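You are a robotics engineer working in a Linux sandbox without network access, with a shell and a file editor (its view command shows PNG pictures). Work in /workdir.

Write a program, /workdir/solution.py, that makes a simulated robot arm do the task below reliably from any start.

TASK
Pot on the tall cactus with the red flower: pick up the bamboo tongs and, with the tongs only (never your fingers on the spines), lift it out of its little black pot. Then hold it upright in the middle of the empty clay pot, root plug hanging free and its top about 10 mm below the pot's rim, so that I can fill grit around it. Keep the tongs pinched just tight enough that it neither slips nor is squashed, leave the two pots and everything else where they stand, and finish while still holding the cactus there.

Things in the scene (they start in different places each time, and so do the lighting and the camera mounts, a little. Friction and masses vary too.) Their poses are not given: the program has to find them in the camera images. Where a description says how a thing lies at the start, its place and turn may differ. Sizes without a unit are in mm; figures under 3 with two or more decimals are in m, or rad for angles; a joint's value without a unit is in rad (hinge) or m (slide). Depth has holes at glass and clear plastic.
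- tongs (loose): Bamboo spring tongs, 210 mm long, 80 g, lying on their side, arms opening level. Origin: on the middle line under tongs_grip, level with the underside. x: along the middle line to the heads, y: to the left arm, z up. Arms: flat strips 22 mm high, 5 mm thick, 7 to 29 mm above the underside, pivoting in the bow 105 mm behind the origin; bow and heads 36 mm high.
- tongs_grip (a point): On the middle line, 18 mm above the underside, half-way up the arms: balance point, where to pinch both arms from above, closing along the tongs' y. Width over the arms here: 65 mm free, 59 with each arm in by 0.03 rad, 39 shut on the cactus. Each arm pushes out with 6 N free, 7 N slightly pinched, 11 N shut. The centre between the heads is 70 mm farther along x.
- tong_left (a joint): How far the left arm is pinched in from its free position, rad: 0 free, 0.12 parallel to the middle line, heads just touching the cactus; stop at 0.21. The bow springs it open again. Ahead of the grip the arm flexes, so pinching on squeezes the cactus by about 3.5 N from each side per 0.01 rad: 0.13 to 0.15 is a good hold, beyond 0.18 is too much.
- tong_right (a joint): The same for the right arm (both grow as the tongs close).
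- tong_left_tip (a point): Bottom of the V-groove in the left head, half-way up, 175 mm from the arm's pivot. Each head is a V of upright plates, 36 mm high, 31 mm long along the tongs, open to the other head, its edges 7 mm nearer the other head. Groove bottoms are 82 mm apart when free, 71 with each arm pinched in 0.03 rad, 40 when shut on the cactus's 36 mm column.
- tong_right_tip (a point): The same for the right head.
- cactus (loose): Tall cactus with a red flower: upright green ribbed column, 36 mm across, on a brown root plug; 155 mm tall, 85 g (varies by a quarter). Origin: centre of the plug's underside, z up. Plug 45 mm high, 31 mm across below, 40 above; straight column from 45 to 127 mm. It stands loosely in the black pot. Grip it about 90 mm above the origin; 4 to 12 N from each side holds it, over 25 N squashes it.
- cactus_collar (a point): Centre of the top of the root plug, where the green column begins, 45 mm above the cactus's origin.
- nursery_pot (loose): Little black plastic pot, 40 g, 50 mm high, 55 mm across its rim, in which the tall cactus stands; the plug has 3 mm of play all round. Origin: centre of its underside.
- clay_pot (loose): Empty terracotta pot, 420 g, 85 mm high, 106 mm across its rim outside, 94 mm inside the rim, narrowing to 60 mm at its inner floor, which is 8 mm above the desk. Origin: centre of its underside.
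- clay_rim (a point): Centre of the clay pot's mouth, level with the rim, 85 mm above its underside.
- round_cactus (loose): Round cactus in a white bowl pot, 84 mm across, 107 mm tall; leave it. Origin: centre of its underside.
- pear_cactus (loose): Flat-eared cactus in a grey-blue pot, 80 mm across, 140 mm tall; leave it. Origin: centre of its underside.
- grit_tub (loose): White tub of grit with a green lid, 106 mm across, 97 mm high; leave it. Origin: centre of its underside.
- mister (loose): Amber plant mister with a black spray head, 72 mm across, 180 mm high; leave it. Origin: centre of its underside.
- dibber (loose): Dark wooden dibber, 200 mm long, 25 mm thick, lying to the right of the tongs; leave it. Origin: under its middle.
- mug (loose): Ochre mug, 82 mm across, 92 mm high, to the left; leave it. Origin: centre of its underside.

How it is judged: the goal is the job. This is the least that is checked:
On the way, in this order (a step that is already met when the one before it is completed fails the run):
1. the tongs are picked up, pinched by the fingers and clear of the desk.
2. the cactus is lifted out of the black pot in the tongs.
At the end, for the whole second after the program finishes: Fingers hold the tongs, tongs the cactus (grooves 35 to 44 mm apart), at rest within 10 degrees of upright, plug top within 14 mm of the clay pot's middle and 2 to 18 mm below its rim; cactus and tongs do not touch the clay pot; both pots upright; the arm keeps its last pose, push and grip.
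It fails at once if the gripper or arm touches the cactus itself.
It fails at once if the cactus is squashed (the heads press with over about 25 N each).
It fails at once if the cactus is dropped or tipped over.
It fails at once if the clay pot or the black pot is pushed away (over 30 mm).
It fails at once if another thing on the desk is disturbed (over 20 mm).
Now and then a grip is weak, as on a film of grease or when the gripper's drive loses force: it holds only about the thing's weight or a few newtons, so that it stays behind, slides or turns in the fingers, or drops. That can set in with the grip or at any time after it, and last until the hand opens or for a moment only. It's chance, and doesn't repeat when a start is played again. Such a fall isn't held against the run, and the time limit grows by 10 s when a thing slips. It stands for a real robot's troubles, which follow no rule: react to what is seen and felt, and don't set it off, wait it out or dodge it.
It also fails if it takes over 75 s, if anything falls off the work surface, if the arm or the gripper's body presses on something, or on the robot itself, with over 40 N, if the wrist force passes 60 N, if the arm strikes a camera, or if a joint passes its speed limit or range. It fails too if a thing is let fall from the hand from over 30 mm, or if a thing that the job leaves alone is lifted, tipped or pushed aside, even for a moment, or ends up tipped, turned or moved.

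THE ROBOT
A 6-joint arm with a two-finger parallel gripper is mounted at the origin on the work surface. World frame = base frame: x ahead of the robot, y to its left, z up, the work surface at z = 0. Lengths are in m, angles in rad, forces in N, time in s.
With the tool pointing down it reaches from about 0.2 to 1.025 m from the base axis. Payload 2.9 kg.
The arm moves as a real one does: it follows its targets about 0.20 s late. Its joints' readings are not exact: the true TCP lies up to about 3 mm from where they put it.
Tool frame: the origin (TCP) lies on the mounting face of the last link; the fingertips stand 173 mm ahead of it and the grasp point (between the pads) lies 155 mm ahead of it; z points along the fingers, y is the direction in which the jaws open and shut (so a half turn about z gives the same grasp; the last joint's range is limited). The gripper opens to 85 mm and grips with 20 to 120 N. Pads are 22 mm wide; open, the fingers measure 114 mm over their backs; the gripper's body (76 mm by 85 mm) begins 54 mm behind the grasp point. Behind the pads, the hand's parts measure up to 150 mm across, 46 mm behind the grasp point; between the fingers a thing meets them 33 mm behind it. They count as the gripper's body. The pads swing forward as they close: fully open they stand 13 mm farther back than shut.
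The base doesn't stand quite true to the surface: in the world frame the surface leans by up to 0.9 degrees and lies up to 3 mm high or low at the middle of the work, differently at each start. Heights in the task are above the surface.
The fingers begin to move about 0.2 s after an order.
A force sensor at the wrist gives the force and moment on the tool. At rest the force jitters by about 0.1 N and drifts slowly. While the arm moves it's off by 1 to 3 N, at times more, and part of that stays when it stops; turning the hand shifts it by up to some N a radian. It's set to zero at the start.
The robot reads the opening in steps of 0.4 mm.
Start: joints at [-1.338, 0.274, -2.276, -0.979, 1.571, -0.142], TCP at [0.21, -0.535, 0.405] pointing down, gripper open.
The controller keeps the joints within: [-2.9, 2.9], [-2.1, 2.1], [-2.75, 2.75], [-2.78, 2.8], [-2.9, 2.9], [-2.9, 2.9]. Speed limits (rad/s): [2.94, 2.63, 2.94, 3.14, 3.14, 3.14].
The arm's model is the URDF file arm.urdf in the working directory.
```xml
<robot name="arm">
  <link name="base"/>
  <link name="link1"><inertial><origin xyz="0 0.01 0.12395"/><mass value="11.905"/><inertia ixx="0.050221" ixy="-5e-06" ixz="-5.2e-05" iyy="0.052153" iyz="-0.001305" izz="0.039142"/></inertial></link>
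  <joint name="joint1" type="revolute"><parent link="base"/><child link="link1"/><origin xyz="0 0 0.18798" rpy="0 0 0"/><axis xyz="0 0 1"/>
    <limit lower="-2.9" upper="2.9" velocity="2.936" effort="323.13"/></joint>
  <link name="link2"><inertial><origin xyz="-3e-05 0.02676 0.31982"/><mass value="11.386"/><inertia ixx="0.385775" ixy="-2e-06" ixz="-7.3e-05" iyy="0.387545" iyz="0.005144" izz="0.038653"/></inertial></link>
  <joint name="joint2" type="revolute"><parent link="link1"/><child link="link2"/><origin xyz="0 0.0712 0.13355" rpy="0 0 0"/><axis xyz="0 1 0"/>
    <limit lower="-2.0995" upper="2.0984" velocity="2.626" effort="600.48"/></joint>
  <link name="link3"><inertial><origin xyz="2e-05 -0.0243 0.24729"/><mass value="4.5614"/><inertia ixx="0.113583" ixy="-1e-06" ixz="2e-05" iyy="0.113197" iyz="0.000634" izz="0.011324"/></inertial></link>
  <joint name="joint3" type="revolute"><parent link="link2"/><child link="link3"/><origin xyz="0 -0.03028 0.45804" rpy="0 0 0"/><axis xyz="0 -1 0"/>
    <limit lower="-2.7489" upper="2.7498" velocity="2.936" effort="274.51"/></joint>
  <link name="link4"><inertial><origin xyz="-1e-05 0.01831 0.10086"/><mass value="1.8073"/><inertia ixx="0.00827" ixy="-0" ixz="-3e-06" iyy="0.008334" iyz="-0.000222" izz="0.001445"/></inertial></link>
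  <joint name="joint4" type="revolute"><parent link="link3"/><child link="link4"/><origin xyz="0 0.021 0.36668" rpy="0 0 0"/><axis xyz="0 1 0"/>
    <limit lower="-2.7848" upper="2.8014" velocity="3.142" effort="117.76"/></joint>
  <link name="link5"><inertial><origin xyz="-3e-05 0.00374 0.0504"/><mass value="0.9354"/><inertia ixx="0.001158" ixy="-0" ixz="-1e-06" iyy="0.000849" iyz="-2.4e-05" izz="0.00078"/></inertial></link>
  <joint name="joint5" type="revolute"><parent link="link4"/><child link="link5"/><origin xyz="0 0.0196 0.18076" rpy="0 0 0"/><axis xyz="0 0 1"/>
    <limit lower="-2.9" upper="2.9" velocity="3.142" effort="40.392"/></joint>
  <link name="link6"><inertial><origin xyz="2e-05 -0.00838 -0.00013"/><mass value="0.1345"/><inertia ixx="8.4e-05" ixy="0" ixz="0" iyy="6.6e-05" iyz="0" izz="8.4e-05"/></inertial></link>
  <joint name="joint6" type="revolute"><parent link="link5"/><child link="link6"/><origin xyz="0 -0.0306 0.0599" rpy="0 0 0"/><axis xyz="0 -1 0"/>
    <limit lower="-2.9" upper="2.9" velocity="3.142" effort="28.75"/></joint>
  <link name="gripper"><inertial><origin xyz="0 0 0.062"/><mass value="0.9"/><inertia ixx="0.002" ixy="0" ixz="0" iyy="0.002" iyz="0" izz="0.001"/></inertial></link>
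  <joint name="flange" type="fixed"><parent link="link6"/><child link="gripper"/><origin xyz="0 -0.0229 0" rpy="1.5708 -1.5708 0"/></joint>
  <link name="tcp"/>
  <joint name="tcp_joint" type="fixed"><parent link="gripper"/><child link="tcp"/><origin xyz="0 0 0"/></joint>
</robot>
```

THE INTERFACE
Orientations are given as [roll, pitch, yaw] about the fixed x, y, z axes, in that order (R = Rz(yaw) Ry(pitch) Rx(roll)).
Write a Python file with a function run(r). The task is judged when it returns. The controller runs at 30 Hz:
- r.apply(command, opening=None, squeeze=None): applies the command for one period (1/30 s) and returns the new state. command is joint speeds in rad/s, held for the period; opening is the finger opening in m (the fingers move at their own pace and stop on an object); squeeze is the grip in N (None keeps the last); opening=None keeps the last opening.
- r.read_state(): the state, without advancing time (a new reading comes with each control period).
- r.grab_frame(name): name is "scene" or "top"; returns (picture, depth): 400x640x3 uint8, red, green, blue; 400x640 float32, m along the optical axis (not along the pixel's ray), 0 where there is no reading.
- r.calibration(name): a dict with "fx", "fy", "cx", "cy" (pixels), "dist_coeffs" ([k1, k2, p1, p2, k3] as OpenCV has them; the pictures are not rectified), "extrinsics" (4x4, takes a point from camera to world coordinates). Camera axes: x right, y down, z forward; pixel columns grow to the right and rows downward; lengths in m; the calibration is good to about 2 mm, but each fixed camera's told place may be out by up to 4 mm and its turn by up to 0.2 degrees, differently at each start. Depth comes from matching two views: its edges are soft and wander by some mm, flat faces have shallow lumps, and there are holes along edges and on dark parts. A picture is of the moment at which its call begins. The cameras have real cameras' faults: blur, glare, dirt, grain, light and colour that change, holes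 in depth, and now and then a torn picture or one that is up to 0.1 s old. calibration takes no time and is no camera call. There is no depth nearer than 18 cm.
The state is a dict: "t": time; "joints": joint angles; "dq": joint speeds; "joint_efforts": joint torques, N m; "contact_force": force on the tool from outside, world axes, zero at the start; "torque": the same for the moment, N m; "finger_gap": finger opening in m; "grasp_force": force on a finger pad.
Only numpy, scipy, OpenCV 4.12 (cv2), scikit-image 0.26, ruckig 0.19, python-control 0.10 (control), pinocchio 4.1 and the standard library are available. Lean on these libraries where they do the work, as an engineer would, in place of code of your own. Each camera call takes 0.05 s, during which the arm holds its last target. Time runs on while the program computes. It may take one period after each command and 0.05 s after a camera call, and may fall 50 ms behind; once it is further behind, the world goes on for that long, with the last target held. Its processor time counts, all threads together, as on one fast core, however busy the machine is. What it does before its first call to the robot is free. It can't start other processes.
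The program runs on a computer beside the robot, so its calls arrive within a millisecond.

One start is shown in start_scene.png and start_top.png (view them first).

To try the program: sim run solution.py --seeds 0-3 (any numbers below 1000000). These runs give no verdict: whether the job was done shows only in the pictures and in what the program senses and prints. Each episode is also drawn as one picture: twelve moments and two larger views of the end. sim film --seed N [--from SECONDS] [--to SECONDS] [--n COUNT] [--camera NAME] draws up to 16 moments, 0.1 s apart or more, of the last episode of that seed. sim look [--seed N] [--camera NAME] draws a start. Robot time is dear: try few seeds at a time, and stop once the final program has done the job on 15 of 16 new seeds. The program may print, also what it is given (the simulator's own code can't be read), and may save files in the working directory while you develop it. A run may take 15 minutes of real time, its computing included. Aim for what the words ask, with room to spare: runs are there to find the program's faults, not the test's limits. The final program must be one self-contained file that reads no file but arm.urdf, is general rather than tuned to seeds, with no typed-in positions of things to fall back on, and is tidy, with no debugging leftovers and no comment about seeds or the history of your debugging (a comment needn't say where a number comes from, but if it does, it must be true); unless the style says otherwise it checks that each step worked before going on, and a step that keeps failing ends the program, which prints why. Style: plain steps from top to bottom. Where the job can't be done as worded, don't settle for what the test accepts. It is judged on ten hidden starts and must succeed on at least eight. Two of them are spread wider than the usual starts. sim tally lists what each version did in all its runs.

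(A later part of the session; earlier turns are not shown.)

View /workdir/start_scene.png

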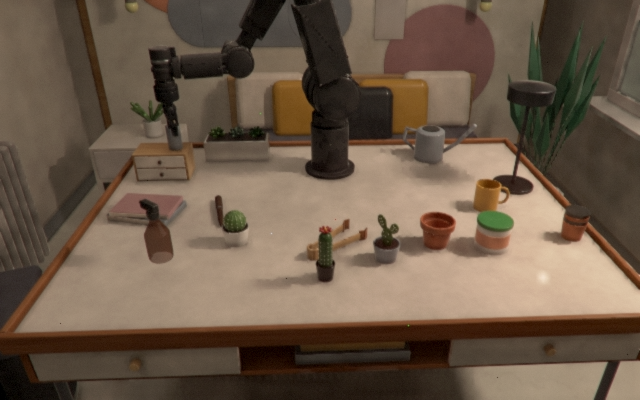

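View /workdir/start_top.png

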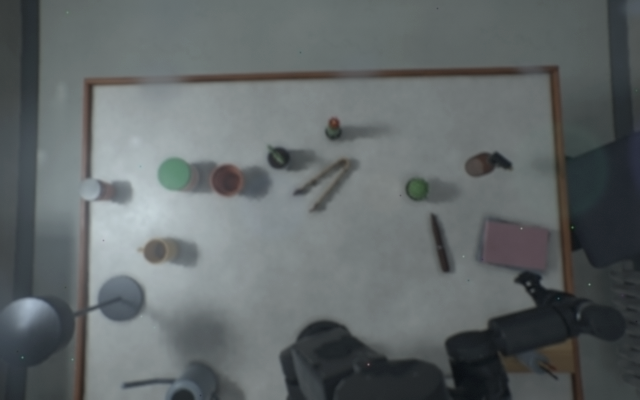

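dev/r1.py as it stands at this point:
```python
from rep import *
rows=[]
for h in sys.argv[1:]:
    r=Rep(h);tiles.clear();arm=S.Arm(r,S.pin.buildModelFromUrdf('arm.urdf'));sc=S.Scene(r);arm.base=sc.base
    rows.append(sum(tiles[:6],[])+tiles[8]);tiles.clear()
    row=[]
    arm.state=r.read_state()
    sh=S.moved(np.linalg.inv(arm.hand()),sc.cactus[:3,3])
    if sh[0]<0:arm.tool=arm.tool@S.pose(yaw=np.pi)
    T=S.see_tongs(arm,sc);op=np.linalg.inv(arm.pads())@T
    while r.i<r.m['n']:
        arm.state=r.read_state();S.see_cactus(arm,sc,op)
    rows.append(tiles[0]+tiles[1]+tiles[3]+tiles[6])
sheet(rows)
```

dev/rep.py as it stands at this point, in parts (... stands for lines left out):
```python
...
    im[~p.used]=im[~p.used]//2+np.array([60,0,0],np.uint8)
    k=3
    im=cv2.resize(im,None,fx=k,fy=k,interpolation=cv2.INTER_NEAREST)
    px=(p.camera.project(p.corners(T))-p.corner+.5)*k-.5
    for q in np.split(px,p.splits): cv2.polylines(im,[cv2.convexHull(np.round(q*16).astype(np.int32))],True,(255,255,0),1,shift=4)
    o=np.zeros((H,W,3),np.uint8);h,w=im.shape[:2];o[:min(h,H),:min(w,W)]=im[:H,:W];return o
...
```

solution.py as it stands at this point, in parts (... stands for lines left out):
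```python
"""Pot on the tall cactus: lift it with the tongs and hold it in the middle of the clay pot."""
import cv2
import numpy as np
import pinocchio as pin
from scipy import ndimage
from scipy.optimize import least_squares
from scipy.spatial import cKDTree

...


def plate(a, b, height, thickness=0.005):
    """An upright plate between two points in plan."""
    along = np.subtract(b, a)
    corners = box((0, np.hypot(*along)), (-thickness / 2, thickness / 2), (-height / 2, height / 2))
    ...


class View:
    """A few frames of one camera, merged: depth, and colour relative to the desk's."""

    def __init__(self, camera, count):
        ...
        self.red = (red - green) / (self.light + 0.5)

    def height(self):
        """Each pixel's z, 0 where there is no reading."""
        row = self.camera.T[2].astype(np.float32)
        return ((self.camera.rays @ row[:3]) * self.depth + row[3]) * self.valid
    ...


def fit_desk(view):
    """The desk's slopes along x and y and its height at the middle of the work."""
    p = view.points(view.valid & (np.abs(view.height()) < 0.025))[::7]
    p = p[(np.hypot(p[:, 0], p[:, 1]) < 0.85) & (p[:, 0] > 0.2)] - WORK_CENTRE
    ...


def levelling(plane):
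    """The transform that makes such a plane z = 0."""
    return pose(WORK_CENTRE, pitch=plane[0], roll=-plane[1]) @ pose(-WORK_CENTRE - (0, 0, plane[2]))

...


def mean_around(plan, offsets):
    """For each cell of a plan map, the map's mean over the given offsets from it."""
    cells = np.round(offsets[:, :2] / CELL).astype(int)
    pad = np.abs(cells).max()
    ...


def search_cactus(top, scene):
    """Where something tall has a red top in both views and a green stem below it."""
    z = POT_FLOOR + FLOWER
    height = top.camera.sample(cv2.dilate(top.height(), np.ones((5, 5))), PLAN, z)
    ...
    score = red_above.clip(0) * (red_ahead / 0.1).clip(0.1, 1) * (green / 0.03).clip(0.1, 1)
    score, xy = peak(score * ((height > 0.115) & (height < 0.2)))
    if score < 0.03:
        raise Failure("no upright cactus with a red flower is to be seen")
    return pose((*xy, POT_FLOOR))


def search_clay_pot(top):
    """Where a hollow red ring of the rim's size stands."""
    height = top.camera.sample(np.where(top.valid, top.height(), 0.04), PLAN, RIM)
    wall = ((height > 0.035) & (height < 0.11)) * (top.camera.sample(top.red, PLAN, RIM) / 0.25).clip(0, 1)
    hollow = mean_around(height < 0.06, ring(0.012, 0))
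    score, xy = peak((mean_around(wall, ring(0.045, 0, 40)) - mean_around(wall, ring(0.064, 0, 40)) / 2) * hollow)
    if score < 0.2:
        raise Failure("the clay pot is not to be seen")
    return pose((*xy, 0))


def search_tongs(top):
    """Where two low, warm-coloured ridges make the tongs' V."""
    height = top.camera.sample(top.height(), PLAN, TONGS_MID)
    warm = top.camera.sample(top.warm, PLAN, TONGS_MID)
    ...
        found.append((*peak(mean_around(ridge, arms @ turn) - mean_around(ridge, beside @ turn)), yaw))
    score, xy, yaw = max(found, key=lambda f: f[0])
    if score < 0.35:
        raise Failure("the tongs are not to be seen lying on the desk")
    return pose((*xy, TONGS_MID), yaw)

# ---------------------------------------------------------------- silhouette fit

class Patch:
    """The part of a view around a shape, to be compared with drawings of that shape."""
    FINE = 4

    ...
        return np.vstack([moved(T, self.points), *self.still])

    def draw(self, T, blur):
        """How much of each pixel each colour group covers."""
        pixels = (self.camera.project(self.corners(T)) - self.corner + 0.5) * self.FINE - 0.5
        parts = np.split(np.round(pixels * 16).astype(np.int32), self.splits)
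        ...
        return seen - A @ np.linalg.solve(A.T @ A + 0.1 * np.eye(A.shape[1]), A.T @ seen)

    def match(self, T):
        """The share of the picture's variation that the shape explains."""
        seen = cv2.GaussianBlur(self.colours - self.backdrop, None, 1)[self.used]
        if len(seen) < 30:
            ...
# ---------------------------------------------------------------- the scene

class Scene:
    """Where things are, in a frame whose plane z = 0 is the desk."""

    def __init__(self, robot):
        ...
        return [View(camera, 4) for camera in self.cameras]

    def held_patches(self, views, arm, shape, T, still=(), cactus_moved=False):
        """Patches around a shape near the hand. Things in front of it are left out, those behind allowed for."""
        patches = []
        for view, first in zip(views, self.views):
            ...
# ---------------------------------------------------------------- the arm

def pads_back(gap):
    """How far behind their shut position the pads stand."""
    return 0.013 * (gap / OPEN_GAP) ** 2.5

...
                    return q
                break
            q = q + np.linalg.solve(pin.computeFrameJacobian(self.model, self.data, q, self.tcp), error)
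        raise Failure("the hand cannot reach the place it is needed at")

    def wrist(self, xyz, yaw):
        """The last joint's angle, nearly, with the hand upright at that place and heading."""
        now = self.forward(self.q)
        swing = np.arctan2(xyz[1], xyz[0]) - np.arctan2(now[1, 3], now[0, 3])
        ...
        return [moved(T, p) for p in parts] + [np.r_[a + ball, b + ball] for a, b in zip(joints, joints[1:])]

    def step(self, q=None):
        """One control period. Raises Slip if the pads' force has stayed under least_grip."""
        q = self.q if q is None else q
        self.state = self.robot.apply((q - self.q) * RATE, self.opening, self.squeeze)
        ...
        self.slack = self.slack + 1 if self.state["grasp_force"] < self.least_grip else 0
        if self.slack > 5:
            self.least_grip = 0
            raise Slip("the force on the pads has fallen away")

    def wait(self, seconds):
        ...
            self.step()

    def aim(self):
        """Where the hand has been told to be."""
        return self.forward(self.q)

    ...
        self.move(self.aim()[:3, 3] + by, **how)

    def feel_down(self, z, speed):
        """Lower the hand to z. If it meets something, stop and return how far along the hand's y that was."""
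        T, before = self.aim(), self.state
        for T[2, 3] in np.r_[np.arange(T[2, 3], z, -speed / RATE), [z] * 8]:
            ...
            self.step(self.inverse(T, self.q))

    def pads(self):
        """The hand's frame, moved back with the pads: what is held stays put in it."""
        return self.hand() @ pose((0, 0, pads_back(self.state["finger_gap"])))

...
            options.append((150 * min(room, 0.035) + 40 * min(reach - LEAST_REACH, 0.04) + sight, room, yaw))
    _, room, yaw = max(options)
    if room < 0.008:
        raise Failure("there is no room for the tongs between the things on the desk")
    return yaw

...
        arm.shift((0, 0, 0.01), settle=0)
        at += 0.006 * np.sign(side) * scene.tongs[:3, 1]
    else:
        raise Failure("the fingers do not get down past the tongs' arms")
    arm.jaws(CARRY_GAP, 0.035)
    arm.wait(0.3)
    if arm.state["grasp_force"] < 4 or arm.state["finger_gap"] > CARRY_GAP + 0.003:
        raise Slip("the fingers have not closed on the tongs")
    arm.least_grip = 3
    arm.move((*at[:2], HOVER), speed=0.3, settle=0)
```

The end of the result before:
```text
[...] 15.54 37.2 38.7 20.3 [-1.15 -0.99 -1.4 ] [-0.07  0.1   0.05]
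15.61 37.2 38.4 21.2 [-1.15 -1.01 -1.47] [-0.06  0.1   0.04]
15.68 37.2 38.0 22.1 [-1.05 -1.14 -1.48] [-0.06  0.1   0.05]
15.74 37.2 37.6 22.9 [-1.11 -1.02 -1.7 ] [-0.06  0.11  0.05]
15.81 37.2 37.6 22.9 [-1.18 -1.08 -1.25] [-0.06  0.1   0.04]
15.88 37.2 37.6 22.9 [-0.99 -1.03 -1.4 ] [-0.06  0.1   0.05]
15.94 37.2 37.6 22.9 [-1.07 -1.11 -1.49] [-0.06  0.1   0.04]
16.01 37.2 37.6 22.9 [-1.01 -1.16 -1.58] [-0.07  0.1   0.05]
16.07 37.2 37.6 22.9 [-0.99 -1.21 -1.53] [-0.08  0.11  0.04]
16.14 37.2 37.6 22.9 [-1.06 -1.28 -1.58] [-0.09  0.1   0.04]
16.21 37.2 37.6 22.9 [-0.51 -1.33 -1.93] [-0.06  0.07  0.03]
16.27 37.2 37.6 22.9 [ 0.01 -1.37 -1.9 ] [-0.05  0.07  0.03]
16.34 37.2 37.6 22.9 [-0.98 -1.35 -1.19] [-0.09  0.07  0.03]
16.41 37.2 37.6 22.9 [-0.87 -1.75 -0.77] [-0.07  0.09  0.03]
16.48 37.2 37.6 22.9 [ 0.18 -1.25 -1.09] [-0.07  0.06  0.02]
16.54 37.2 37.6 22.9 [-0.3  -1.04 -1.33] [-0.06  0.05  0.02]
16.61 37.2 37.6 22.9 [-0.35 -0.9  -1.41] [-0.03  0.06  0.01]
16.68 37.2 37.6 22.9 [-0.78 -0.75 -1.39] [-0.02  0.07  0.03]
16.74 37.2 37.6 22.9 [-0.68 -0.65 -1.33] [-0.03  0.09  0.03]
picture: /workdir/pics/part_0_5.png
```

```bash
cd /workdir; cp solution.py dev/v_old.py; cat > solution.py <<'E'
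"""Pot on the tall cactus: lift it with the tongs and hold it in the middle of the clay pot.

Things are found by a coarse search of the top camera's view, then by fitting their outlines to the
colours in both cameras. The tongs and the cactus are measured again in the hand, so the last moves
are relative ones and the cameras' calibration errors cancel. The steps are in pot_on(), at the end.
"""
import cv2
import numpy as np
import pinocchio as pin
from scipy import ndimage
from scipy.optimize import least_squares
from scipy.spatial import cKDTree

cv2.setNumThreads(1)

RATE = 30
ATTEMPTS = 4
LEAST_REACH = 0.45  # nearer the base, the elbow meets its limit with the hand at working height
WORK_CENTRE = np.array([0.55, 0.0, 0.0])

# Tongs, in a frame at tongs_grip.
TONGS_MID = 0.018
HEADS = np.array([0.070, 0.0, 0.0])
ARM_LEVER = 0.105
PARALLEL = 0.12
FREE_WIDTH = 0.065

# Cactus and pots.
COLLAR = 0.045
FLOWER = 0.150
BLACK_FLOOR = 0.004
CLAY_FLOOR = 0.008
RIM = 0.085
PLUG_DEPTH = 0.010

# Grips.
GRASP = np.array([-0.002, 0.0, 0.007])  # the pads' place on the tongs; the fingertips clear the desk
OPEN_GAP = 0.085
CARRY_GAP = 0.059
SEATED_GAP = 0.0363  # any wider, the pinched cactus is on the slopes of the Vs and not in the grooves
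LEAST_GAP = 0.031
PINCH_FORCE = 21.0  # on a pad: about 12 N from the bow, the rest squeezes the cactus
HOVER = 0.195


class Failure(Exception):
    """The job cannot be completed."""


class Slip(Exception):
    """A grip has not held, and the tongs have to be taken afresh."""


def pose(xyz=(0, 0, 0), yaw=0.0, pitch=0.0, roll=0.0):
    T = np.eye(4)
    T[:3, :3] = pin.rpy.rpyToMatrix(float(roll), float(pitch), float(yaw))
    T[:3, 3] = xyz
    return T


def moved(T, points):
    return np.asarray(points) @ T[:3, :3].T + T[:3, 3]


def heading(T):
    return np.arctan2(T[1, 0], T[0, 0])


def dip(T):
    """How far the x axis points below level."""
    return -np.arcsin(T[2, 0])


def lean(T):
    return np.arccos(min(T[2, 2], 1.0))


def polar(xyz):
    return np.array([np.hypot(xyz[0], xyz[1]), np.arctan2(xyz[1], xyz[0]), xyz[2]])


def cartesian(p):
    return np.array([p[0] * np.cos(p[1]), p[0] * np.sin(p[1]), p[2]])


# ---------------------------------------------------------------- shapes
# A shape is a list of (colour group, corner points of a convex part).

def ring(radius, z=0.0, n=20):
    a = np.linspace(0, 2 * np.pi, n, endpoint=False)
    return np.c_[radius * np.cos(a), radius * np.sin(a), np.full(n, z)]


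def turned(*profile):
    return np.vstack([ring(radius, z) for radius, z in profile])


def box(x, y, z):
    return np.array([[a, b, c] for a in x for b in y for c in z], float)


def plate(a, b, height, thickness=0.005):
    """An upright plate between two points in plan."""
    along = np.subtract(b, a)
    corners = box((0, np.hypot(*along)), (-thickness / 2, thickness / 2), (-height / 2, height / 2))
    return moved(pose((*a, 0), np.arctan2(along[1], along[0])), corners)


def placed(T, shape):
    return [(group, moved(T, points)) for group, points in shape]


def corners(shape):
    return np.vstack([points for _, points in shape])


def tongs_shape(gap=OPEN_GAP):
    """The tongs as they are between fingers that far apart."""
    pinch = np.clip((FREE_WIDTH + 0.002 - gap) / (2 * ARM_LEVER), 0, PARALLEL)
    bow = ring(0.0175, n=12)[3:10, :2] - (ARM_LEVER, 0)
    parts = [(0, plate(a, b, 0.036)) for a, b in zip(bow, bow[1:])]
    for group, side in ((1, 1), (2, -1)):
        arm = pose((-ARM_LEVER, side * 0.0175, 0), side * (PARALLEL - pinch))
        parts.append((group, moved(arm, plate((0, 0), (0.162, 0), 0.022))))
        for edge in (0.1595, 0.1905):
            parts.append((3, moved(arm, plate((0.175, side * 0.004), (edge, -side * 0.003), 0.036, 0.003))))
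    return parts


CACTUS = [(4, turned((0.0155, 0), (0.020, COLLAR))),
          (5, turned((0.018, COLLAR), (0.018, 0.127), (0.0155, 0.136), (0.009, 0.143))),
          (6, turned((0.006, 0.145), (0.015, 0.151), (0.015, 0.154)))]
BLACK_POT = [(0, turned((0.020, -BLACK_FLOOR), (0.025, 0.042))), (0, turned((0.0275, 0.042), (0.0275, 0.046)))]
POTTED_CACTUS = BLACK_POT + CACTUS[1:]
CLAY_POT = [(0, turned((0.035, 0), (0.048, 0.068))), (0, turned((0.052, 0.068), (0.053, RIM))),
            (1, ring(0.047, RIM))]


def robot_hulls(hand, gap):
    """Convex outlines of the fingers, the gripper and the forearm."""
    parts = [box((-0.012, 0.012), (side * gap / 2, side * (gap / 2 + 0.014)), (-0.016, 0.03)) for side in (1, -1)]
    parts += [box((-0.02, 0.02), (-0.04 - gap / 3, 0.04 + gap / 3), (0.03, 0.09)),
              turned((0.040, 0.054), (0.044, 0.25))]
    wrist = moved(hand, (0, 0, 0.208))
    radius, angle, _ = polar(wrist)
    forearm = moved(pose(wrist, angle - 0.0815 / radius), box((-0.3, 0), (-0.045, 0.045), (-0.04, 0.04)))
    return [moved(hand, part) for part in parts] + [forearm]


# ---------------------------------------------------------------- cameras

class Camera:
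    def __init__(self, robot, name, blur):
        c = robot.calibration(name)
        self.robot, self.name, self.blur = robot, name, blur
        self.K = np.array([[c["fx"], 0, c["cx"]], [0, c["fy"], c["cy"]], [0, 0, 1]])
        self.distortion = np.array(c["dist_coeffs"], float)
        self.T = np.array(c["extrinsics"], float)
        pixels = np.dstack(np.meshgrid(np.arange(640.0), np.arange(400.0))).reshape(-1, 1, 2)
        rays = cv2.undistortPoints(pixels, self.K, self.distortion).reshape(400, 640, 2)
        self.rays = np.dstack([rays, np.ones((400, 640))]).astype(np.float32)

    def depth_of(self, points):
        return (points - self.T[:3, 3]) @ self.T[:3, 2]

    def project(self, points):
        p = (points - self.T[:3, 3]) @ self.T[:3, :3]
        xy = p[..., :2] / p[..., 2:]
        r2 = (xy ** 2).sum(-1, keepdims=True)
        k1, k2, _, _, k3 = self.distortion
        return xy * (1 + r2 * (k1 + r2 * (k2 + r2 * k3))) * self.K.diagonal()[:2] + self.K[:2, 2]

    def outline(self, points):
        return cv2.convexHull(np.round(self.project(points)).astype(np.int32))

    def mask(self, hulls, grow):
        """The pixels that convex bodies cover, and those up to `grow` pixels around them."""
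        mask = np.zeros((400, 640), np.uint8)
        for hull in hulls:
            cv2.fillConvexPoly(mask, self.outline(hull), 1)
        return cv2.dilate(mask, np.ones((2 * grow + 1, 2 * grow + 1))) > 0

    def sample(self, image, z):
        """The image's values where the cells of PLAN at height z are seen."""
        pixels = self.project(np.dstack([PLAN, np.full(PLAN.shape[:2], z)]))
        return cv2.remap(image, pixels.astype(np.float32), None, cv2.INTER_LINEAR)


class View:
    """A few frames of one camera, merged: depth, and colour relative to the desk's."""

    def __init__(self, camera, count):
        frames = [camera.robot.grab_frame(camera.name) for _ in range(count)]
        pictures = np.array([f[0] for f in frames])
        depths = np.array([f[1] for f in frames])
        # Leaving out each pixel's extremes removes a torn or stale frame.
        picture = (pictures.sum(0, np.float32) - pictures.max(0) - pictures.min(0)) / (count - 2)
        readings = (depths > 0).sum(0, np.float32)
        self.camera = camera
        self.valid = readings >= count / 3
        self.depth = np.where(self.valid, depths.sum(0) / np.maximum(readings, 1), 0)

        on_desk = self.valid & (np.abs(self.height()) < 0.016)
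        weight = on_desk[::8, ::8].astype(np.float32) + 1e-4
        desk = cv2.GaussianBlur(picture[::8, ::8] * weight[..., None], None, 4)
        desk /= cv2.GaussianBlur(weight, None, 4)[..., None]
        red, green, blue = cv2.split(picture / (cv2.resize(desk, (640, 400)) + 1))
        self.light = (red + green + blue) / 3
        shade = on_desk & (self.light < 0.85)

        def hue(difference):
            """A colour difference, less the tint that shadows on the desk have."""
            tint = np.median(difference[shade] / (1 - self.light[shade])) if shade.sum() > 500 else 0.0
            return (difference - tint * (1 - self.light)) / (self.light + 0.5)

        self.warm, self.green = hue(red - blue), hue(green - (red + blue) / 2)
        self.red = self.warm / 2 - self.green

    def height(self):
        """Each pixel's z, 0 where there is no reading."""
        row = self.camera.T[2].astype(np.float32)
        return ((self.camera.rays @ row[:3]) * self.depth + row[3]) * self.valid

    def points(self, mask):
        return moved(self.camera.T, self.camera.rays[mask] * self.depth[mask][:, None])

    def standing(self, own=None, nearer=np.inf):
        """Pixels of the things that stand taller than the tongs lie, down to their feet.

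        Left out are the thing that `own` names as (place, radius) and all beyond the depth `nearer`.
        """
        tall = cv2.morphologyEx((self.height() > 0.045).astype(np.uint8), cv2.MORPH_OPEN, np.ones((3, 3))) > 0
        points = self.points(tall & (self.depth < nearer))
        points = points[(points[:, 0] > 0.2) & (points[:, 2] < 0.2)]
        if own:
            points = points[np.linalg.norm(points[:, :2] - own[0][:2], axis=1) > own[1]]
        low = points[points[:, 2] < 0.065]
        pixels = self.camera.project(np.vstack([points] + [low * (1, 1, k) for k in (0.1, 0.4, 0.7)]))
        columns, rows = np.clip(np.round(pixels).astype(int), 0, (639, 399)).T
        mask = np.zeros((400, 640), np.uint8)
        mask[rows, columns] = 1
        return cv2.dilate(mask, cv2.getStructuringElement(cv2.MORPH_ELLIPSE, (9, 9))) > 0


def fit_desk(view):
    """The desk's slopes along x and y and its height at the middle of the work."""
    p = view.points(view.valid & (np.abs(view.height()) < 0.025))[::7]
    p = p[(np.hypot(p[:, 0], p[:, 1]) < 0.85) & (p[:, 0] > 0.2)] - WORK_CENTRE
    A, keep = np.c_[p[:, :2], np.ones(len(p))], np.ones(len(p), bool)
    for limit in (0.010, 0.007, 0.005, 0.005):
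        plane = np.linalg.lstsq(A[keep], p[keep, 2], rcond=None)[0]
        keep = np.abs(A @ plane - p[:, 2]) < limit
    return plane


def levelling(plane):
    """The transform that makes such a plane z = 0."""
    return pose(WORK_CENTRE, pitch=plane[0], roll=-plane[1]) @ pose(-WORK_CENTRE - (0, 0, plane[2]))


# ---------------------------------------------------------------- coarse search

CELL = 0.004
PLAN = np.dstack(np.meshgrid(np.arange(0.15, 0.95, CELL), np.arange(-0.66, 0.66, CELL), indexing="ij"))


def mean_around(plan, offsets):
    """For each cell of a plan map, the map's mean over the given offsets from it."""
    cells = np.round(offsets[:, :2] / CELL).astype(int)
    pad = np.abs(cells).max()
    padded, (rows, columns) = np.pad(plan.astype(np.float32), pad), plan.shape
    total = np.zeros(plan.shape, np.float32)
    for i, j in cells + pad:
        total += padded[i:i + rows, j:j + columns]
    return total / len(cells)


def peak(score):
    index = np.unravel_index(np.argmax(score), score.shape)
    return score[index], PLAN[index]


def search_cactus(top, side):
    """Where something tall has a red top in both views and a green stem below it."""
    z = BLACK_FLOOR + FLOWER
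    height = top.camera.sample(cv2.dilate(top.height(), np.ones((5, 5))), z)
    red_above = top.camera.sample(cv2.GaussianBlur(top.red, None, 1), z)
    red_ahead = side.camera.sample(cv2.dilate(cv2.GaussianBlur(side.red, None, 1), np.ones((5, 5))), z)
    green = side.camera.sample(cv2.GaussianBlur(side.green, None, 2), 0.11)
    score = red_above.clip(0) * (red_ahead / 0.1).clip(0.1, 1) * (green / 0.03).clip(0.1, 1)
    score, xy = peak(score * ((height > 0.115) & (height < 0.2)))
    if score < 0.03:
        raise Failure("no upright cactus with a red flower is to be seen")
    return pose((*xy, BLACK_FLOOR))


def search_clay_pot(top):
    """Where a hollow red ring of the rim's size stands."""
    height = top.camera.sample(np.where(top.valid, top.height(), 0.04), RIM)
    wall = ((height > 0.035) & (height < 0.11)) * (top.camera.sample(top.red, RIM) / 0.25).clip(0, 1)
    hollow = mean_around(height < 0.06, ring(0.012))
    score, xy = peak((mean_around(wall, ring(0.045, n=40)) - mean_around(wall, ring(0.064, n=40)) / 2) * hollow)
    if score < 0.2:
        raise Failure("the clay pot is not to be seen")
    return pose((*xy, 0))


def search_tongs(top):
    """Where two low, warm-coloured ridges make the tongs' V."""
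    height = top.camera.sample(top.height(), TONGS_MID)
    ridge = 0
    for plan, full in ((height, 0.014), (top.camera.sample(top.warm, TONGS_MID), 0.08)):
        plan = cv2.morphologyEx(cv2.GaussianBlur(plan, None, 1), cv2.MORPH_TOPHAT, np.ones((9, 9)))
        ridge = ridge + (plan / full).clip(0, 1) / 2
    ridge *= cv2.dilate(height, np.ones((3, 3))) < 0.045
    x = np.linspace(-0.110, 0.080, 14)
    y = 0.0175 + PARALLEL * (x + ARM_LEVER)
    arms = np.r_[np.c_[x, y], np.c_[x, -y], [[-0.122, 0]] * 3]
    beside = np.r_[np.c_[x, y + 0.02], np.c_[x, -y - 0.02], np.c_[x, 0 * y][5:], [[-0.14, 0]] * 3]
    found = []
    for yaw in np.radians(np.arange(0, 360, 4)):
        turn = pose(yaw=yaw)[:2, :2].T
        found.append((*peak(mean_around(ridge, arms @ turn) - mean_around(ridge, beside @ turn)), yaw))
    score, xy, yaw = max(found, key=lambda f: f[0])
    if score < 0.35:
        raise Failure("the tongs are not to be seen lying on the desk")
    return pose((*xy, TONGS_MID), yaw)


def search_obstacles(top):
    """Points on all that stands on the desk. A dark hole in the depth is taken for a tall, clear thing."""
    holes = cv2.morphologyEx((~top.valid & (top.light < 0.8)).astype(np.uint8), cv2.MORPH_OPEN, np.ones((7, 7)))
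    holes = cv2.dilate(holes, np.ones((3, 3)))
    feet = PLAN[(top.camera.sample(holes, 0.02) > 0) & (top.camera.sample(holes, 0.08) > 0)]
    points = np.vstack([top.points(top.height() > 0.03), np.c_[feet, np.full(len(feet), 0.13)]])
    return points[(points[:, 0] > 0.25) & (points[:, 2] < 0.22)]


# ---------------------------------------------------------------- outline fit

class Patch:
    """The part of a view around a shape, to be compared with drawings of that shape."""
    FINE = 4

    def __init__(self, view, shape, T, ignore, light=0.05, backdrop=None, still=(), margin=12):
        """light: weight of brightness beside hue. backdrop: (an earlier view, where it still holds).
        still: parts in view that do not move with T."""
        self.camera = view.camera
        self.points, self.still = corners(shape), [points for _, points in still]
        self.groups = [group for group, _ in (*shape, *still)]
        self.splits = np.cumsum([len(points) for _, points in (*shape, *still)])[:-1]
        self.order = np.argsort([-self.camera.depth_of(p.mean(0)) for p in np.split(self.world(T), self.splits)])

        pixels = self.camera.project(moved(T, self.points))
        self.origin = np.clip(pixels.min(0).astype(int) - margin, 0, (630, 390))
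        end = np.clip(pixels.max(0).astype(int) + margin, self.origin + 8, (640, 400))
        self.size = tuple(end - self.origin)
        self.window = np.s_[self.origin[1]:end[1], self.origin[0]:end[0]]
        near = ndimage.distance_transform_edt(self.draw(T, 0.5).sum(-1) < 0.3) < margin
        self.used = near & ~ignore[self.window]
        self.across = (np.argwhere(self.used) - np.array(self.used.shape) / 2) / 30

        def colours(v):
            return np.dstack([v.warm[self.window], v.green[self.window], light * (v.light[self.window] - 1)])

        self.colours = colours(view)
        self.backdrop = colours(backdrop[0]) * backdrop[1][self.window][..., None] if backdrop else 0 * self.colours

    def world(self, T):
        return np.vstack([moved(T, self.points), *self.still])

    def draw(self, T, blur):
        """How much of each pixel each colour group covers."""
        pixels = (self.camera.project(self.world(T)) - self.origin + 0.5) * self.FINE - 0.5
        parts = np.split(np.round(pixels * 16).astype(np.int32), self.splits)
        canvas = np.zeros((self.size[1] * self.FINE, self.size[0] * self.FINE), np.uint8)
        for i in self.order:
            cv2.fillConvexPoly(canvas, cv2.convexHull(parts[i]), self.groups[i] + 1, shift=4)
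        layers = [cv2.resize((canvas == group + 1).view(np.uint8) * 255, self.size, interpolation=cv2.INTER_AREA)
                  for group in set(self.groups)]
        return cv2.GaussianBlur(np.dstack(layers).astype(np.float32) / 255, None, blur)

    def soft(self, image, soften):
        """The used pixels of an image, blurred without letting the others in."""
        used = self.used[..., None].astype(np.float32)
        return cv2.GaussianBlur(image * used, None, soften)[self.used]

    def misfit(self, T, soften):
        """What is left of the picture once each group has its best colour and the whole a shading."""
        cover = self.draw(T, self.camera.blur)
        whole = cover.sum(-1, keepdims=True)
        seen = self.soft(self.colours - self.backdrop * (1 - whole), soften)
        cover = self.soft(np.dstack([cover, np.ones_like(whole)]), soften)
        A = np.c_[cover, cover[:, :-1].sum(1, keepdims=True) * self.across]
        return seen - A @ np.linalg.solve(A.T @ A + 0.1 * np.eye(A.shape[1]), A.T @ seen)

    def match(self, T):
        """The share of the picture's variation that the shape explains."""
        if self.used.sum() < 30:
            return 0.0
        seen = self.soft(self.colours - self.backdrop, 1.5)
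        return 1 - (self.misfit(T, 1.5) ** 2).sum() / ((seen - seen.mean(0)) ** 2).sum()


def fit_pose(patches, T, spread):
    """Adjust T to the patches. spread: how far off it may be in its own x, y, z, yaw, pitch and roll."""
    patches = [p for p in patches if p.used.sum() >= 30]
    spread = np.array(spread, float)
    free = spread > 0
    step = np.array([0.0015] * 3 + [0.02] * 3)[free]

    def adjusted(x):
        change = np.zeros(6)
        change[free] = x * step
        return T @ pose(change[:3], *change[3:])

    x = np.zeros(free.sum())
    for soften in (2.5, 0.6):
        # Neighbouring pixels err together, so each counts for much less than one measurement.
        noise = [10 * np.sqrt(np.mean(p.misfit(adjusted(x), soften) ** 2)) + 0.02 for p in patches]

        def residual(x):
            return np.concatenate([p.misfit(adjusted(x), soften).ravel() / n for p, n in zip(patches, noise)]
                                  + [x * step / spread[free]])

        def jacobian(x):
            return np.array([residual(x + d / 2) - residual(x - d / 2) for d in np.eye(len(x))]).T

        x = x + least_squares(lambda d: residual(x + d), 0 * x, lambda d: jacobian(x + d), method="lm",
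                              x_scale=1.0, ftol=5e-3, max_nfev=6).x
    return adjusted(x)


# ---------------------------------------------------------------- the scene

class Scene:
    """Where things are, in a frame whose plane z = 0 is the desk."""

    def __init__(self, robot):
        self.cameras = [Camera(robot, "top", 1.7), Camera(robot, "scene", 0.8)]
        self.views = top, side = self.look(7)

        planes = [fit_desk(view) for view in self.views]
        for camera, plane in zip(self.cameras, planes):
            camera.T = levelling(plane) @ camera.T
        # The cameras know the desk's slope well, but its height less well than the robot's mounting does.
        self.base = levelling(np.mean(planes, 0) * (1, 1, 0.3))

        # Shift the cameras until they agree on the three things, then fit each in both at once.
        things = [(POTTED_CACTUS, search_cactus(top, side), 0.040, 0.3),
                  (CLAY_POT, search_clay_pot(top), 0.070, 0.2),
                  (tongs_shape(), search_tongs(top), 0.0, 0.05)]
        apart = np.median([self.fit_resting([side], *thing)[:3, 3] - self.fit_resting([top], *thing)[:3, 3]
                           for thing in things], 0)
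        share = np.array([0.3, 0.4, 0])
        top.camera.T[:3, 3] += share * apart
        side.camera.T[:3, 3] -= (1 - share) * apart
        self.cactus, self.clay_pot, self.tongs = (self.fit_resting(self.views, *thing) for thing in things)
        self.black_pot, self.tongs_place = self.cactus, self.tongs
        self.obstacles = search_obstacles(top)

    def look(self, count=4):
        return [View(camera, count) for camera in self.cameras]

    @staticmethod
    def fit_resting(views, shape, T, radius, light):
        """Refine a thing's place on the desk. A round thing has a radius; one without may also turn."""
        patches = [Patch(view, shape, T, view.standing((T[:3, 3], radius)), light) for view in views]
        return fit_pose(patches, T, (0.02, 0.02, 0, 0 if radius else 0.2, 0, 0))

    def update(self):
        """Find the tongs and the cactus again after a slip."""
        self.views = top, side = self.look(6)
        self.obstacles = search_obstacles(top)
        self.tongs = self.fit_resting(self.views, tongs_shape(), search_tongs(top), 0.0, 0.05)
        T = search_cactus(top, side)
        if np.linalg.norm((T - self.clay_pot)[:2, 3]) > 0.08:
            self.cactus = self.black_pot = self.fit_resting(self.views, POTTED_CACTUS, T, 0.040, 0.3)
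            return
        T[2, 3] = CLAY_FLOOR + FLOWER
        shape = placed(pose((0, 0, -FLOWER)), CACTUS[1:])
        pot = [corners(placed(self.clay_pot, CLAY_POT))]
        patches = [Patch(top, shape, T, top.standing((self.clay_pot[:3, 3], 0.08)), 0.1,
                         still=placed(self.clay_pot, CLAY_POT)),
                   Patch(side, shape, T, side.standing((T[:3, 3], 0.05)) | side.camera.mask(pot, 2), 0.2)]
        self.cactus = fit_pose(patches, T, (0.01, 0.01, 0.002, 0, 0.1, 0.1)) @ pose((0, 0, -FLOWER))
        if lean(self.cactus) > np.radians(9):
            raise Failure("the cactus leans too far in the clay pot to be taken with the tongs")

    def grip_height(self):
        """How far up to pinch the cactus: higher when it stands in the clay pot, to clear the rim."""
        return 0.092 if self.cactus is self.black_pot else 0.103

    def held_patches(self, views, arm, shape, T, with_cactus, **how):
        """Patches around a shape near the hand. Things in front of it are left out, those behind allowed for."""
        solids = robot_hulls(arm.hand(), arm.gap())
        solids += [corners(placed(self.black_pot, BLACK_POT)), corners(placed(self.clay_pot, CLAY_POT))]
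        gone = [points for _, points in placed(self.tongs, tongs_shape())]
        if with_cactus:
            gone.append(corners(placed(self.cactus, CACTUS)))
        patches = []
        for view, before in zip(views, self.views):
            camera, depth = view.camera, view.camera.depth_of(T[:3, 3]) + 0.02
            ignore = camera.mask([solid for solid in solids if camera.depth_of(solid).min() < depth], 1)
            ignore |= before.standing((self.cactus[:3, 3], 0.045 * with_cactus), depth)
            patches.append(Patch(view, shape, T, ignore, backdrop=(before, ~camera.mask(gone, 3)), **how))
        return patches


# ---------------------------------------------------------------- the arm

def pads_back(gap):
    """How far behind their shut position the pads stand."""
    return 0.013 * (gap / OPEN_GAP) ** 2.5


class Arm:
    """Moves the hand: a frame at the grasp point with z up, y across the jaws and x towards the tongs' heads."""

    def __init__(self, robot, model):
        self.robot, self.model, self.data = robot, model, model.createData()
        self.tcp = model.getFrameId("tcp")
        self.base = np.eye(4)
        self.tool = pose((0, 0, 0.155), roll=np.pi)
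        self.state = robot.read_state()
        self.q = np.array(self.state["joints"], float)
        self.opening, self.squeeze = OPEN_GAP, 35.0
        self.least_grip, self.slack = 0.0, 0

    def forward(self, q):
        pin.framesForwardKinematics(self.model, self.data, q)
        return self.base @ self.data.oMf[self.tcp].homogeneous @ self.tool

    def inverse(self, T):
        q, goal = self.q, pin.SE3(np.linalg.inv(self.base) @ T @ np.linalg.inv(self.tool))
        for _ in range(30):
            pin.framesForwardKinematics(self.model, self.data, q)
            error = pin.log6(self.data.oMf[self.tcp].actInv(goal)).vector
            if np.abs(error).max() < 1e-6:
                if np.all(np.abs(q) < self.model.upperPositionLimit - 0.02):
                    return q
                break
            q = q + np.linalg.solve(pin.computeFrameJacobian(self.model, self.data, q, self.tcp), error)
        raise Failure("the hand cannot reach the place it is needed at")

    def aim(self):
        """Where the hand has been told to be."""
        return self.forward(self.q)

    def hand(self):
        return self.forward(np.array(self.state["joints"], float))

    def pads(self):
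        """The hand's frame, moved back with the pads: what is held stays put in it."""
        return self.hand() @ pose((0, 0, pads_back(self.gap())))

    def gap(self):
        return self.state["finger_gap"]

    def grip(self):
        return self.state["grasp_force"]

    def wrist(self, xyz, yaw):
        """The last joint's angle, nearly, with the hand upright at that place and heading."""
        now = self.aim()
        angle = self.q[5] + polar(xyz)[1] - polar(now[:3, 3])[1] - (yaw - heading(now))
        return (angle + np.pi) % (2 * np.pi) - np.pi

    def step(self, q):
        """One control period. Raises Slip if the pads' force has stayed under least_grip."""
        self.state = self.robot.apply((q - self.q) * RATE, self.opening, self.squeeze)
        self.q = q
        self.slack = self.slack + 1 if self.grip() < self.least_grip else 0
        if self.slack > 8:
            raise Slip("the force on the pads has fallen away")

    def wait(self, seconds):
        for _ in range(round(seconds * RATE)):
            self.step(self.q)

    def move(self, xyz, yaw=None, pitch=None, speed=0.45, settle=0.3):
        """Take the hand to a place, on an arc about the base. Yaw and pitch are kept unless given."""
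        start = self.aim()
        a, b = polar(start[:3, 3]), polar(xyz)
        roll, pitched, _ = pin.rpy.matrixToRpy(start[:3, :3])
        turn = 0.0 if yaw is None else b[1] - a[1] - (self.wrist(xyz, yaw) - self.q[5])
        tip = 0.0 if pitch is None else pitch - pitched
        distance = np.linalg.norm((b - a) * (1, (a[0] + b[0]) / 2, 1))
        spin = abs(turn - b[1] + a[1]) + 4 * abs(tip)
        # The profile below peaks at 1.875 times the mean speed and at 5.8 distance / duration^2.
        duration = max(1.875 * distance / speed, np.sqrt(5.8 * distance / 1.2),
                       1.875 * spin / 2.2, np.sqrt(5.8 * spin / 6), 0.3)
        for t in np.linspace(0, 1, int(duration * RATE) + 2)[1:]:
            s = t ** 3 * (10 - 15 * t + 6 * t * t)
            self.step(self.inverse(pose(cartesian(a + s * (b - a)), heading(start) + s * turn,
                                        pitched + s * tip, (1 - s) * roll)))
        self.wait(settle)

    def shift(self, by, **how):
        self.move(self.aim()[:3, 3] + by, **how)

    def rise_to(self, z, **how):
        self.shift((0, 0, max(z - self.aim()[2, 3], 0)), **how)

    def feel_down(self, z, speed):
        """Lower the hand to z. If it meets something, stop and return how far along the hand's y that was."""
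        T, before = self.aim(), self.state
        for level in np.r_[np.arange(T[2, 3], z, -speed / RATE), [z] * 6]:
            T[2, 3] = level
            self.step(self.inverse(T))
            force, moment = (np.subtract(self.state[k], before[k]) @ T[:3, :3] for k in ("contact_force", "torque"))
            if force[2] > 7:
                T[2, 3] = self.hand()[2, 3] + 0.001
                self.step(self.inverse((T + self.aim()) / 2))
                self.step(self.inverse(T))
                return (moment[0] - 0.16 * force[1]) / force[2]
        return None

    def jaws(self, opening, speed):
        """Move the fingers at an even pace, and the hand so that the pads stay where they are."""
        pads = self.aim() @ pose((0, 0, pads_back(self.opening)))
        for gap in np.linspace(self.opening, opening, int(abs(opening - self.opening) / speed * RATE) + 2)[1:]:
            self.opening = gap
            self.step(self.inverse(pads @ pose((0, 0, -pads_back(gap)))))


# ---------------------------------------------------------------- planning

# The x range, y half width and underside of the tongs, the fingers and the hand above them.
OUTLINES = [((-0.125, 0.086), 0.040, -0.020), ((-0.015, 0.015), 0.047, -0.018), ((-0.040, 0.040), 0.075, 0.035)]


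def clearance(points, T):
    """The least distance from points to the tongs and the hand as they come down to T."""
    p = moved(np.linalg.inv(T), points)
    least = 1.0
    for (back, front), half, under in OUTLINES:
        outside = np.c_[np.maximum(back - p[:, 0], p[:, 0] - front), np.abs(p[:, 1]) - half, under - p[:, 2]]
        least = min(least, np.linalg.norm(outside.clip(0), axis=1).min(initial=1.0))
    return least


def in_sight(camera, T, point):
    """From 0 to 1, how clear of the robot a camera sees a point given in the tongs' frame T."""
    point = moved(T, point)
    pixel = tuple(camera.project(point))
    gaps = [-cv2.pointPolygonTest(camera.outline(hull), pixel, True) for hull in robot_hulls(T, CARRY_GAP)
            if camera.depth_of(hull).min() < camera.depth_of(point)]
    return np.clip(min(gaps, default=8) / 8, 0, 1)


def rate_headings(scene, heads, own_radius):
    """(merit, yaw) for each heading at which the tongs fit in with their heads at that point."""
    distance = np.linalg.norm(scene.obstacles[:, :2] - heads[:2], axis=1)
    neighbours = scene.obstacles[(distance > own_radius) & (distance < 0.3)]
    top, side = scene.cameras
    options = []
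    for yaw in np.radians(np.arange(-180, 180, 6)):
        T = pose(heads, yaw) @ pose(-HEADS)
        room, reach = clearance(neighbours, T), polar(T[:3, 3])[0] - LEAST_REACH
        if room > 0.005 and reach > 0:
            flower, bow = HEADS + (0, 0, 0.05), (-0.115, 0, 0)
            sight = 2 * in_sight(side, T, flower) + in_sight(top, T, flower) + in_sight(top, T, bow)
            # Seen from the side, the tongs are best measured along their length, which matters most.
            side_on = 2 * abs(np.sin(yaw)) + min(np.cos(yaw), 0.2)
            options.append((250 * min(room, 0.02) + 30 * min(room, 0.04) + 80 * min(reach, 0.025)
                            + sight + side_on, yaw))
    return options


def choose_headings(arm, scene):
    """The tongs' headings at the cactus and at the clay pot. Also settles which way round the hand grips."""
    grip = moved(scene.cactus, (0, 0, scene.grip_height()))
    hold = moved(scene.clay_pot, (0, 0, RIM - PLUG_DEPTH - COLLAR + scene.grip_height()))
    at_cactus = rate_headings(scene, grip, 0.04 if scene.cactus is scene.black_pot else 0.065)
    at_pot = rate_headings(scene, hold, 0.065)
    plans = []
    for flip in (0, np.pi):
        first = arm.wrist(scene.tongs[:3, 3], heading(scene.tongs) + flip)
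        seconds = [(merit, yaw, arm.wrist(grip, yaw + flip)) for merit, yaw in at_cactus]
        thirds = [(merit, yaw, arm.wrist(hold, yaw + flip)) for merit, yaw in at_pot]
        plans += [(merit2 + merit3 - 0.1 * abs(second - first) - 0.25 * abs(third - second), flip, yaw2, yaw3)
                  for merit2, yaw2, second in seconds for merit3, yaw3, third in thirds
                  if max(abs(first), abs(second), abs(third)) < 2.65]
    if not plans:
        raise Failure("there is no room for the tongs between the things on the desk")
    _, flip, cactus_yaw, pot_yaw = max(plans)
    arm.tool = arm.tool @ pose(yaw=flip)
    return cactus_yaw, pot_yaw


def tallest_on_way(scene, a, b):
    """The height of the tallest thing near the arc from a to b, the cactus aside."""
    way = np.array([cartesian(p)[:2] for p in np.linspace(polar(a), polar(b), 40)])
    points = scene.obstacles[np.linalg.norm(scene.obstacles[:, :2] - scene.cactus[:2, 3], axis=1) > 0.04]
    return points[cKDTree(way).query(points[:, :2])[0] < 0.12, 2].max(initial=RIM)


# ---------------------------------------------------------------- looking at what is held

def see_tongs(arm, scene, views, on_pads, grip_height=None):
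    """The tongs' pose in the hand, looked for around on_pads. With a grip height, they hold the cactus."""
    shape, with_cactus = tongs_shape(arm.gap()), grip_height is not None
    if with_cactus:
        shape += placed(pose(HEADS - (0, 0, grip_height)), CACTUS)

    def fit(T, spread):
        patches = scene.held_patches(views, arm, shape, T, with_cactus)
        T = fit_pose(patches, T, spread)
        return T, patches[1].match(T)

    expected = arm.pads() @ on_pads
    T, match = fit(expected, (0.008, 0.008, 0.003, 0.008, 0.04, 0.008))
    if match < 0.6 or abs(dip(T) - dip(expected)) > 0.06:
        # They may have slid or turned between the pads: try such poses on a wider patch.
        wide = scene.held_patches(views, arm, shape, expected, with_cactus, margin=40)[1]
        slips = [expected @ pose((0, 0, -sunk), pitch=pitch) @ pose((slid, 0, 0)) for sunk in (0, 0.012)
                 for pitch in np.radians(np.arange(-40, 71, 10)) for slid in (-0.03, -0.015, 0, 0.015, 0.03)]
        other, other_match = fit(max(slips, key=wide.match), (0.012, 0.008, 0.008, 0.008, 0.12, 0.008))
        if wide.match(other) > wide.match(T):
            T, match = other, other_match
    if match < 0.35:
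        raise Slip("the tongs are not to be seen in the hand")
    return T


def see_cactus(arm, scene, on_pads, grip_height):
    """The poses of the held tongs and of the cactus, which may have slid between the heads."""
    views = scene.look()
    tongs = see_tongs(arm, scene, views, on_pads, grip_height)
    cactus = tongs @ pose(HEADS)
    patches = scene.held_patches(views, arm, placed(pose((0, 0, -grip_height)), CACTUS), cactus, True,
                                 still=placed(tongs, tongs_shape(arm.gap())))
    return tongs, fit_pose(patches, cactus, (0, 0, 0.004, 0, 0, 0)) @ pose((0, 0, -grip_height))


def on_pads_of(arm, T):
    return np.linalg.inv(arm.pads()) @ T


# ---------------------------------------------------------------- the steps

def pick_up_tongs(arm, scene):
    at = moved(scene.tongs, GRASP - (0, 0, pads_back(OPEN_GAP)))
    arm.move((*at[:2], HOVER + 0.02), heading(scene.tongs), 0.0, speed=0.8, settle=0)
    for _ in range(3):
        arm.move(at + (0, 0, 0.028), speed=0.35, settle=0.2)
        obstacle = arm.feel_down(at[2], 0.018)
        if obstacle is None:
            break
        # A fingertip has landed on an arm, so the tongs lie farther to that side.
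        arm.rise_to(at[2] + 0.028, settle=0)
        at += 0.007 * np.sign(obstacle) * scene.tongs[:3, 1]
    else:
        raise Failure("the fingers do not get down past the tongs' arms")
    arm.jaws(CARRY_GAP, 0.035)
    arm.wait(0.35)
    if arm.grip() < 4 or arm.gap() > CARRY_GAP + 0.003:
        raise Slip("the fingers have not closed on the tongs")
    arm.least_grip = 4
    arm.rise_to(HOVER, speed=0.35, settle=0)


def lower_tongs_over_cactus(arm, scene, yaw):
    """Bring the open heads down round the cactus. Returns the tongs' pose on the pads."""
    grip = moved(scene.cactus, (0, 0, scene.grip_height()))
    arm.move(moved(pose((*grip[:2], HOVER), yaw), GRASP - HEADS), yaw)
    tongs = see_tongs(arm, scene, scene.look(), pose(-GRASP))
    on_pads = on_pads_of(arm, tongs)
    if lean(on_pads) > np.radians(5) or np.linalg.norm(on_pads[:3, 3] + GRASP) > 0.018:
        raise Slip("the tongs have shifted between the fingers")
    error = grip - moved(tongs, HEADS)
    arm.shift(error * (1, 1, 0), settle=0)
    arm.shift(error * (0, 0, 1), speed=0.17, settle=0.1)
    return on_pads


def pinch(arm):
    """Close the tongs until the pads feel a good hold. Returns the finger gap."""
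    arm.jaws(0.041, 0.025)
    while arm.grip() < PINCH_FORCE - 2 and arm.opening > LEAST_GAP:
        arm.jaws(arm.opening - 0.00016, 0.005)
    arm.wait(0.3)
    if arm.grip() < PINCH_FORCE - 3:
        raise Slip("the tongs have not closed on the cactus")
    return arm.gap()


def pinch_cactus(arm):
    """Pinch, and if the cactus is not in the grooves, ease off and feel for them along the tongs."""
    gap, nudge = pinch(arm), -0.004
    for _ in range(4):
        if gap < SEATED_GAP:
            break
        arm.jaws(0.050, 0.03)
        arm.wait(0.2)
        arm.shift(nudge * arm.aim()[:3, 0], settle=0)
        before, gap = gap, pinch(arm)
        nudge = -1.5 * nudge if gap > before - 0.0003 else np.copysign(0.003, nudge)
    if gap >= SEATED_GAP:
        raise Slip("the cactus does not seat in the grooves")
    arm.least_grip = 15


def lift_cactus(arm, scene, on_pads):
    """Raise the cactus a little, see that it comes along upright, then lift it clear."""
    arm.shift((0, 0, 0.02), speed=0.06)
    tongs, cactus = see_cactus(arm, scene, on_pads, scene.grip_height())
    if cactus[2, 3] < scene.cactus[2, 3] + 0.010 or lean(tongs) > np.radians(7):
        raise Slip("the cactus has not come up with the hand")
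    under = tallest_on_way(scene, cactus[:3, 3], scene.clay_pot[:3, 3]) + 0.025
    arm.shift((0, 0, under - cactus[2, 3]), speed=0.25, settle=0)


def hold_in_clay_pot(arm, scene, yaw):
    """Carry the cactus over the pot, lower it, and correct until a look shows it upright and in place."""
    goal = moved(scene.clay_pot, (0, 0, RIM - PLUG_DEPTH))
    arm.move(moved(pose((*goal[:2], arm.aim()[2, 3]), yaw), GRASP * (1, 0, 0) - HEADS), yaw)
    on_pads, grip_height = pose(-GRASP), scene.grip_height()
    for _ in range(7):
        tongs, cactus = see_cactus(arm, scene, on_pads, grip_height)
        on_pads, grip_height = on_pads_of(arm, tongs), moved(np.linalg.inv(cactus) @ tongs, HEADS)[2]
        error = goal - moved(cactus, (0, 0, COLLAR))
        if abs(dip(tongs)) > np.radians(4):
            # The tongs have turned between the pads: tilt the hand to level them, which raises the cactus.
            arm.shift((0, 0, 0), pitch=dip(arm.aim()) - dip(tongs), settle=0.5)
        elif np.hypot(*error[:2]) > 0.004 or abs(error[2]) > 0.003:
            arm.shift(error * (1, 1, 0), settle=0)
            arm.shift(error * (0, 0, 1), speed=0.17, settle=0.5)
        else:
            arm.wait(0.3)
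            return
    raise Slip("the cactus does not stay in place")


def let_go_of_cactus(arm, scene):
    """Stand the cactus in the pot that it is over, open the tongs and lift them clear."""
    if arm.grip() > 15:
        heads = moved(arm.pads(), HEADS - GRASP)
        over_clay = np.linalg.norm(heads[:2] - scene.clay_pot[:2, 3]) < 0.05
        floor = CLAY_FLOOR if over_clay else BLACK_FLOOR
        arm.feel_down(arm.aim()[2, 3] - heads[2] + floor + scene.grip_height(), 0.03)
    arm.jaws(CARRY_GAP, 0.03)
    arm.wait(0.3)
    arm.rise_to(HOVER + 0.03, speed=0.2, settle=0)


def let_go_of_tongs(arm, scene):
    """Lay the tongs back where they first lay, if they are still in the hand, and open it."""
    at = moved(scene.tongs_place, GRASP - (0, 0, pads_back(CARRY_GAP)))
    if arm.grip() > 0.5 and arm.aim()[2, 3] > at[2] + 0.01:
        arm.rise_to(HOVER + 0.03, settle=0)
        arm.move((*at[:2], arm.aim()[2, 3]), heading(scene.tongs_place), 0.0, settle=0)
        # Tongs that have turned touch down with one end, and the desk levels them.
        arm.move(at + (0, 0, 0.09), settle=0)
        arm.move(at + (0, 0, 0.02), speed=0.12, settle=0.1)
        arm.feel_down(at[2] + 0.003, 0.02)
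    arm.jaws(OPEN_GAP, 0.06)
    arm.wait(0.3)


def pot_on(robot):
    arm = Arm(robot, pin.buildModelFromUrdf("arm.urdf"))
    scene = Scene(robot)
    arm.base = scene.base
    out_of_sight = arm.aim()[:3, 3]
    for _ in range(ATTEMPTS):
        cactus_yaw, pot_yaw = choose_headings(arm, scene)
        try:
            pick_up_tongs(arm, scene)
            on_pads = lower_tongs_over_cactus(arm, scene, cactus_yaw)
            pinch_cactus(arm)
            lift_cactus(arm, scene, on_pads)
            hold_in_clay_pot(arm, scene, pot_yaw)
            return
        except Slip as slip:
            print(f"Starting again: {slip}.")
        arm.least_grip = 0
        if arm.opening < CARRY_GAP:
            let_go_of_cactus(arm, scene)
        let_go_of_tongs(arm, scene)
        arm.rise_to(out_of_sight[2], settle=0)
        arm.move(out_of_sight, pitch=0.0, yaw=heading(arm.aim()) + polar(out_of_sight)[1] - polar(arm.aim()[:3, 3])[1], speed=0.8)
        scene.update()
    raise Failure(f"no grip held in {ATTEMPTS} attempts")


def run(r):
    try:
        pot_on(r)
        print("Holding the cactus in the clay pot.")
    except Failure as failure:
        print(f"Stopped: {failure}.")
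E
sed -i 's/p.corners(T))-p.corner+/p.world(T))-p.origin+/' dev/rep.py
cat > dev/r1.py <<'E'
from rep import *
import time
def rel(A,B):
    R=np.linalg.inv(A)@B;return R[:3,3]*1000,np.degrees(S.pin.rpy.matrixToRpy(R[:3,:3]))
_m=S.Patch.match
ms=[]
def mm(s,T):v=_m(s,T);ms.append(v);return v
S.Patch.match=mm
rows=[]
for h in sys.argv[1:]:
    r=Rep(h);tiles.clear();arm=S.Arm(r,S.pin.buildModelFromUrdf('arm.urdf'));sc=S.Scene(r);arm.base=sc.base
    t=time.time();print(h,np.degrees(S.choose_headings(arm,sc)),round(time.time()-t,2))
    rows.append(sum(tiles[:6],[])+tiles[8]);tiles.clear()
    arm.state=r.read_state()
    sh=S.moved(np.linalg.inv(arm.hand()),sc.cactus[:3,3])
    if sh[0]<0:arm.tool=arm.tool@S.pose(yaw=np.pi)
    N=S.pose(-S.GRASP);ms.clear()
    T=S.see_tongs(arm,sc,sc.look(),N);op=S.on_pads_of(arm,T);print('  ',*rel(arm.pads()@N,T),round(ms[0],2),len(ms),round(np.degrees(S.heading(T))))
    k=0;row=tiles[-1]
    while r.i<r.m['n']:
        ms.clear()
        arm.state=r.read_state();T,C=S.see_cactus(arm,sc,N if k==1 else op,.092);op=S.on_pads_of(arm,T);k+=1
        row=row+tiles[-2]
        print('  ',*rel(arm.pads()@N,T),round(ms[0],2),len(ms),'slide',round(rel(T,C)[0][2]+92,1),'collar',(S.moved(C,(0,0,.045))-S.moved(sc.clay_pot,(0,0,.075)))*1000)
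    rows.append(row[:8])
sheet(rows[:6]);sheet(rows[6:12] or rows,'pics/g.png')
E
OMP_NUM_THREADS=1 python3 dev/r1.py 54077f 55f0a3 fe97d6 a6e580 e71225 b6dc4e
```

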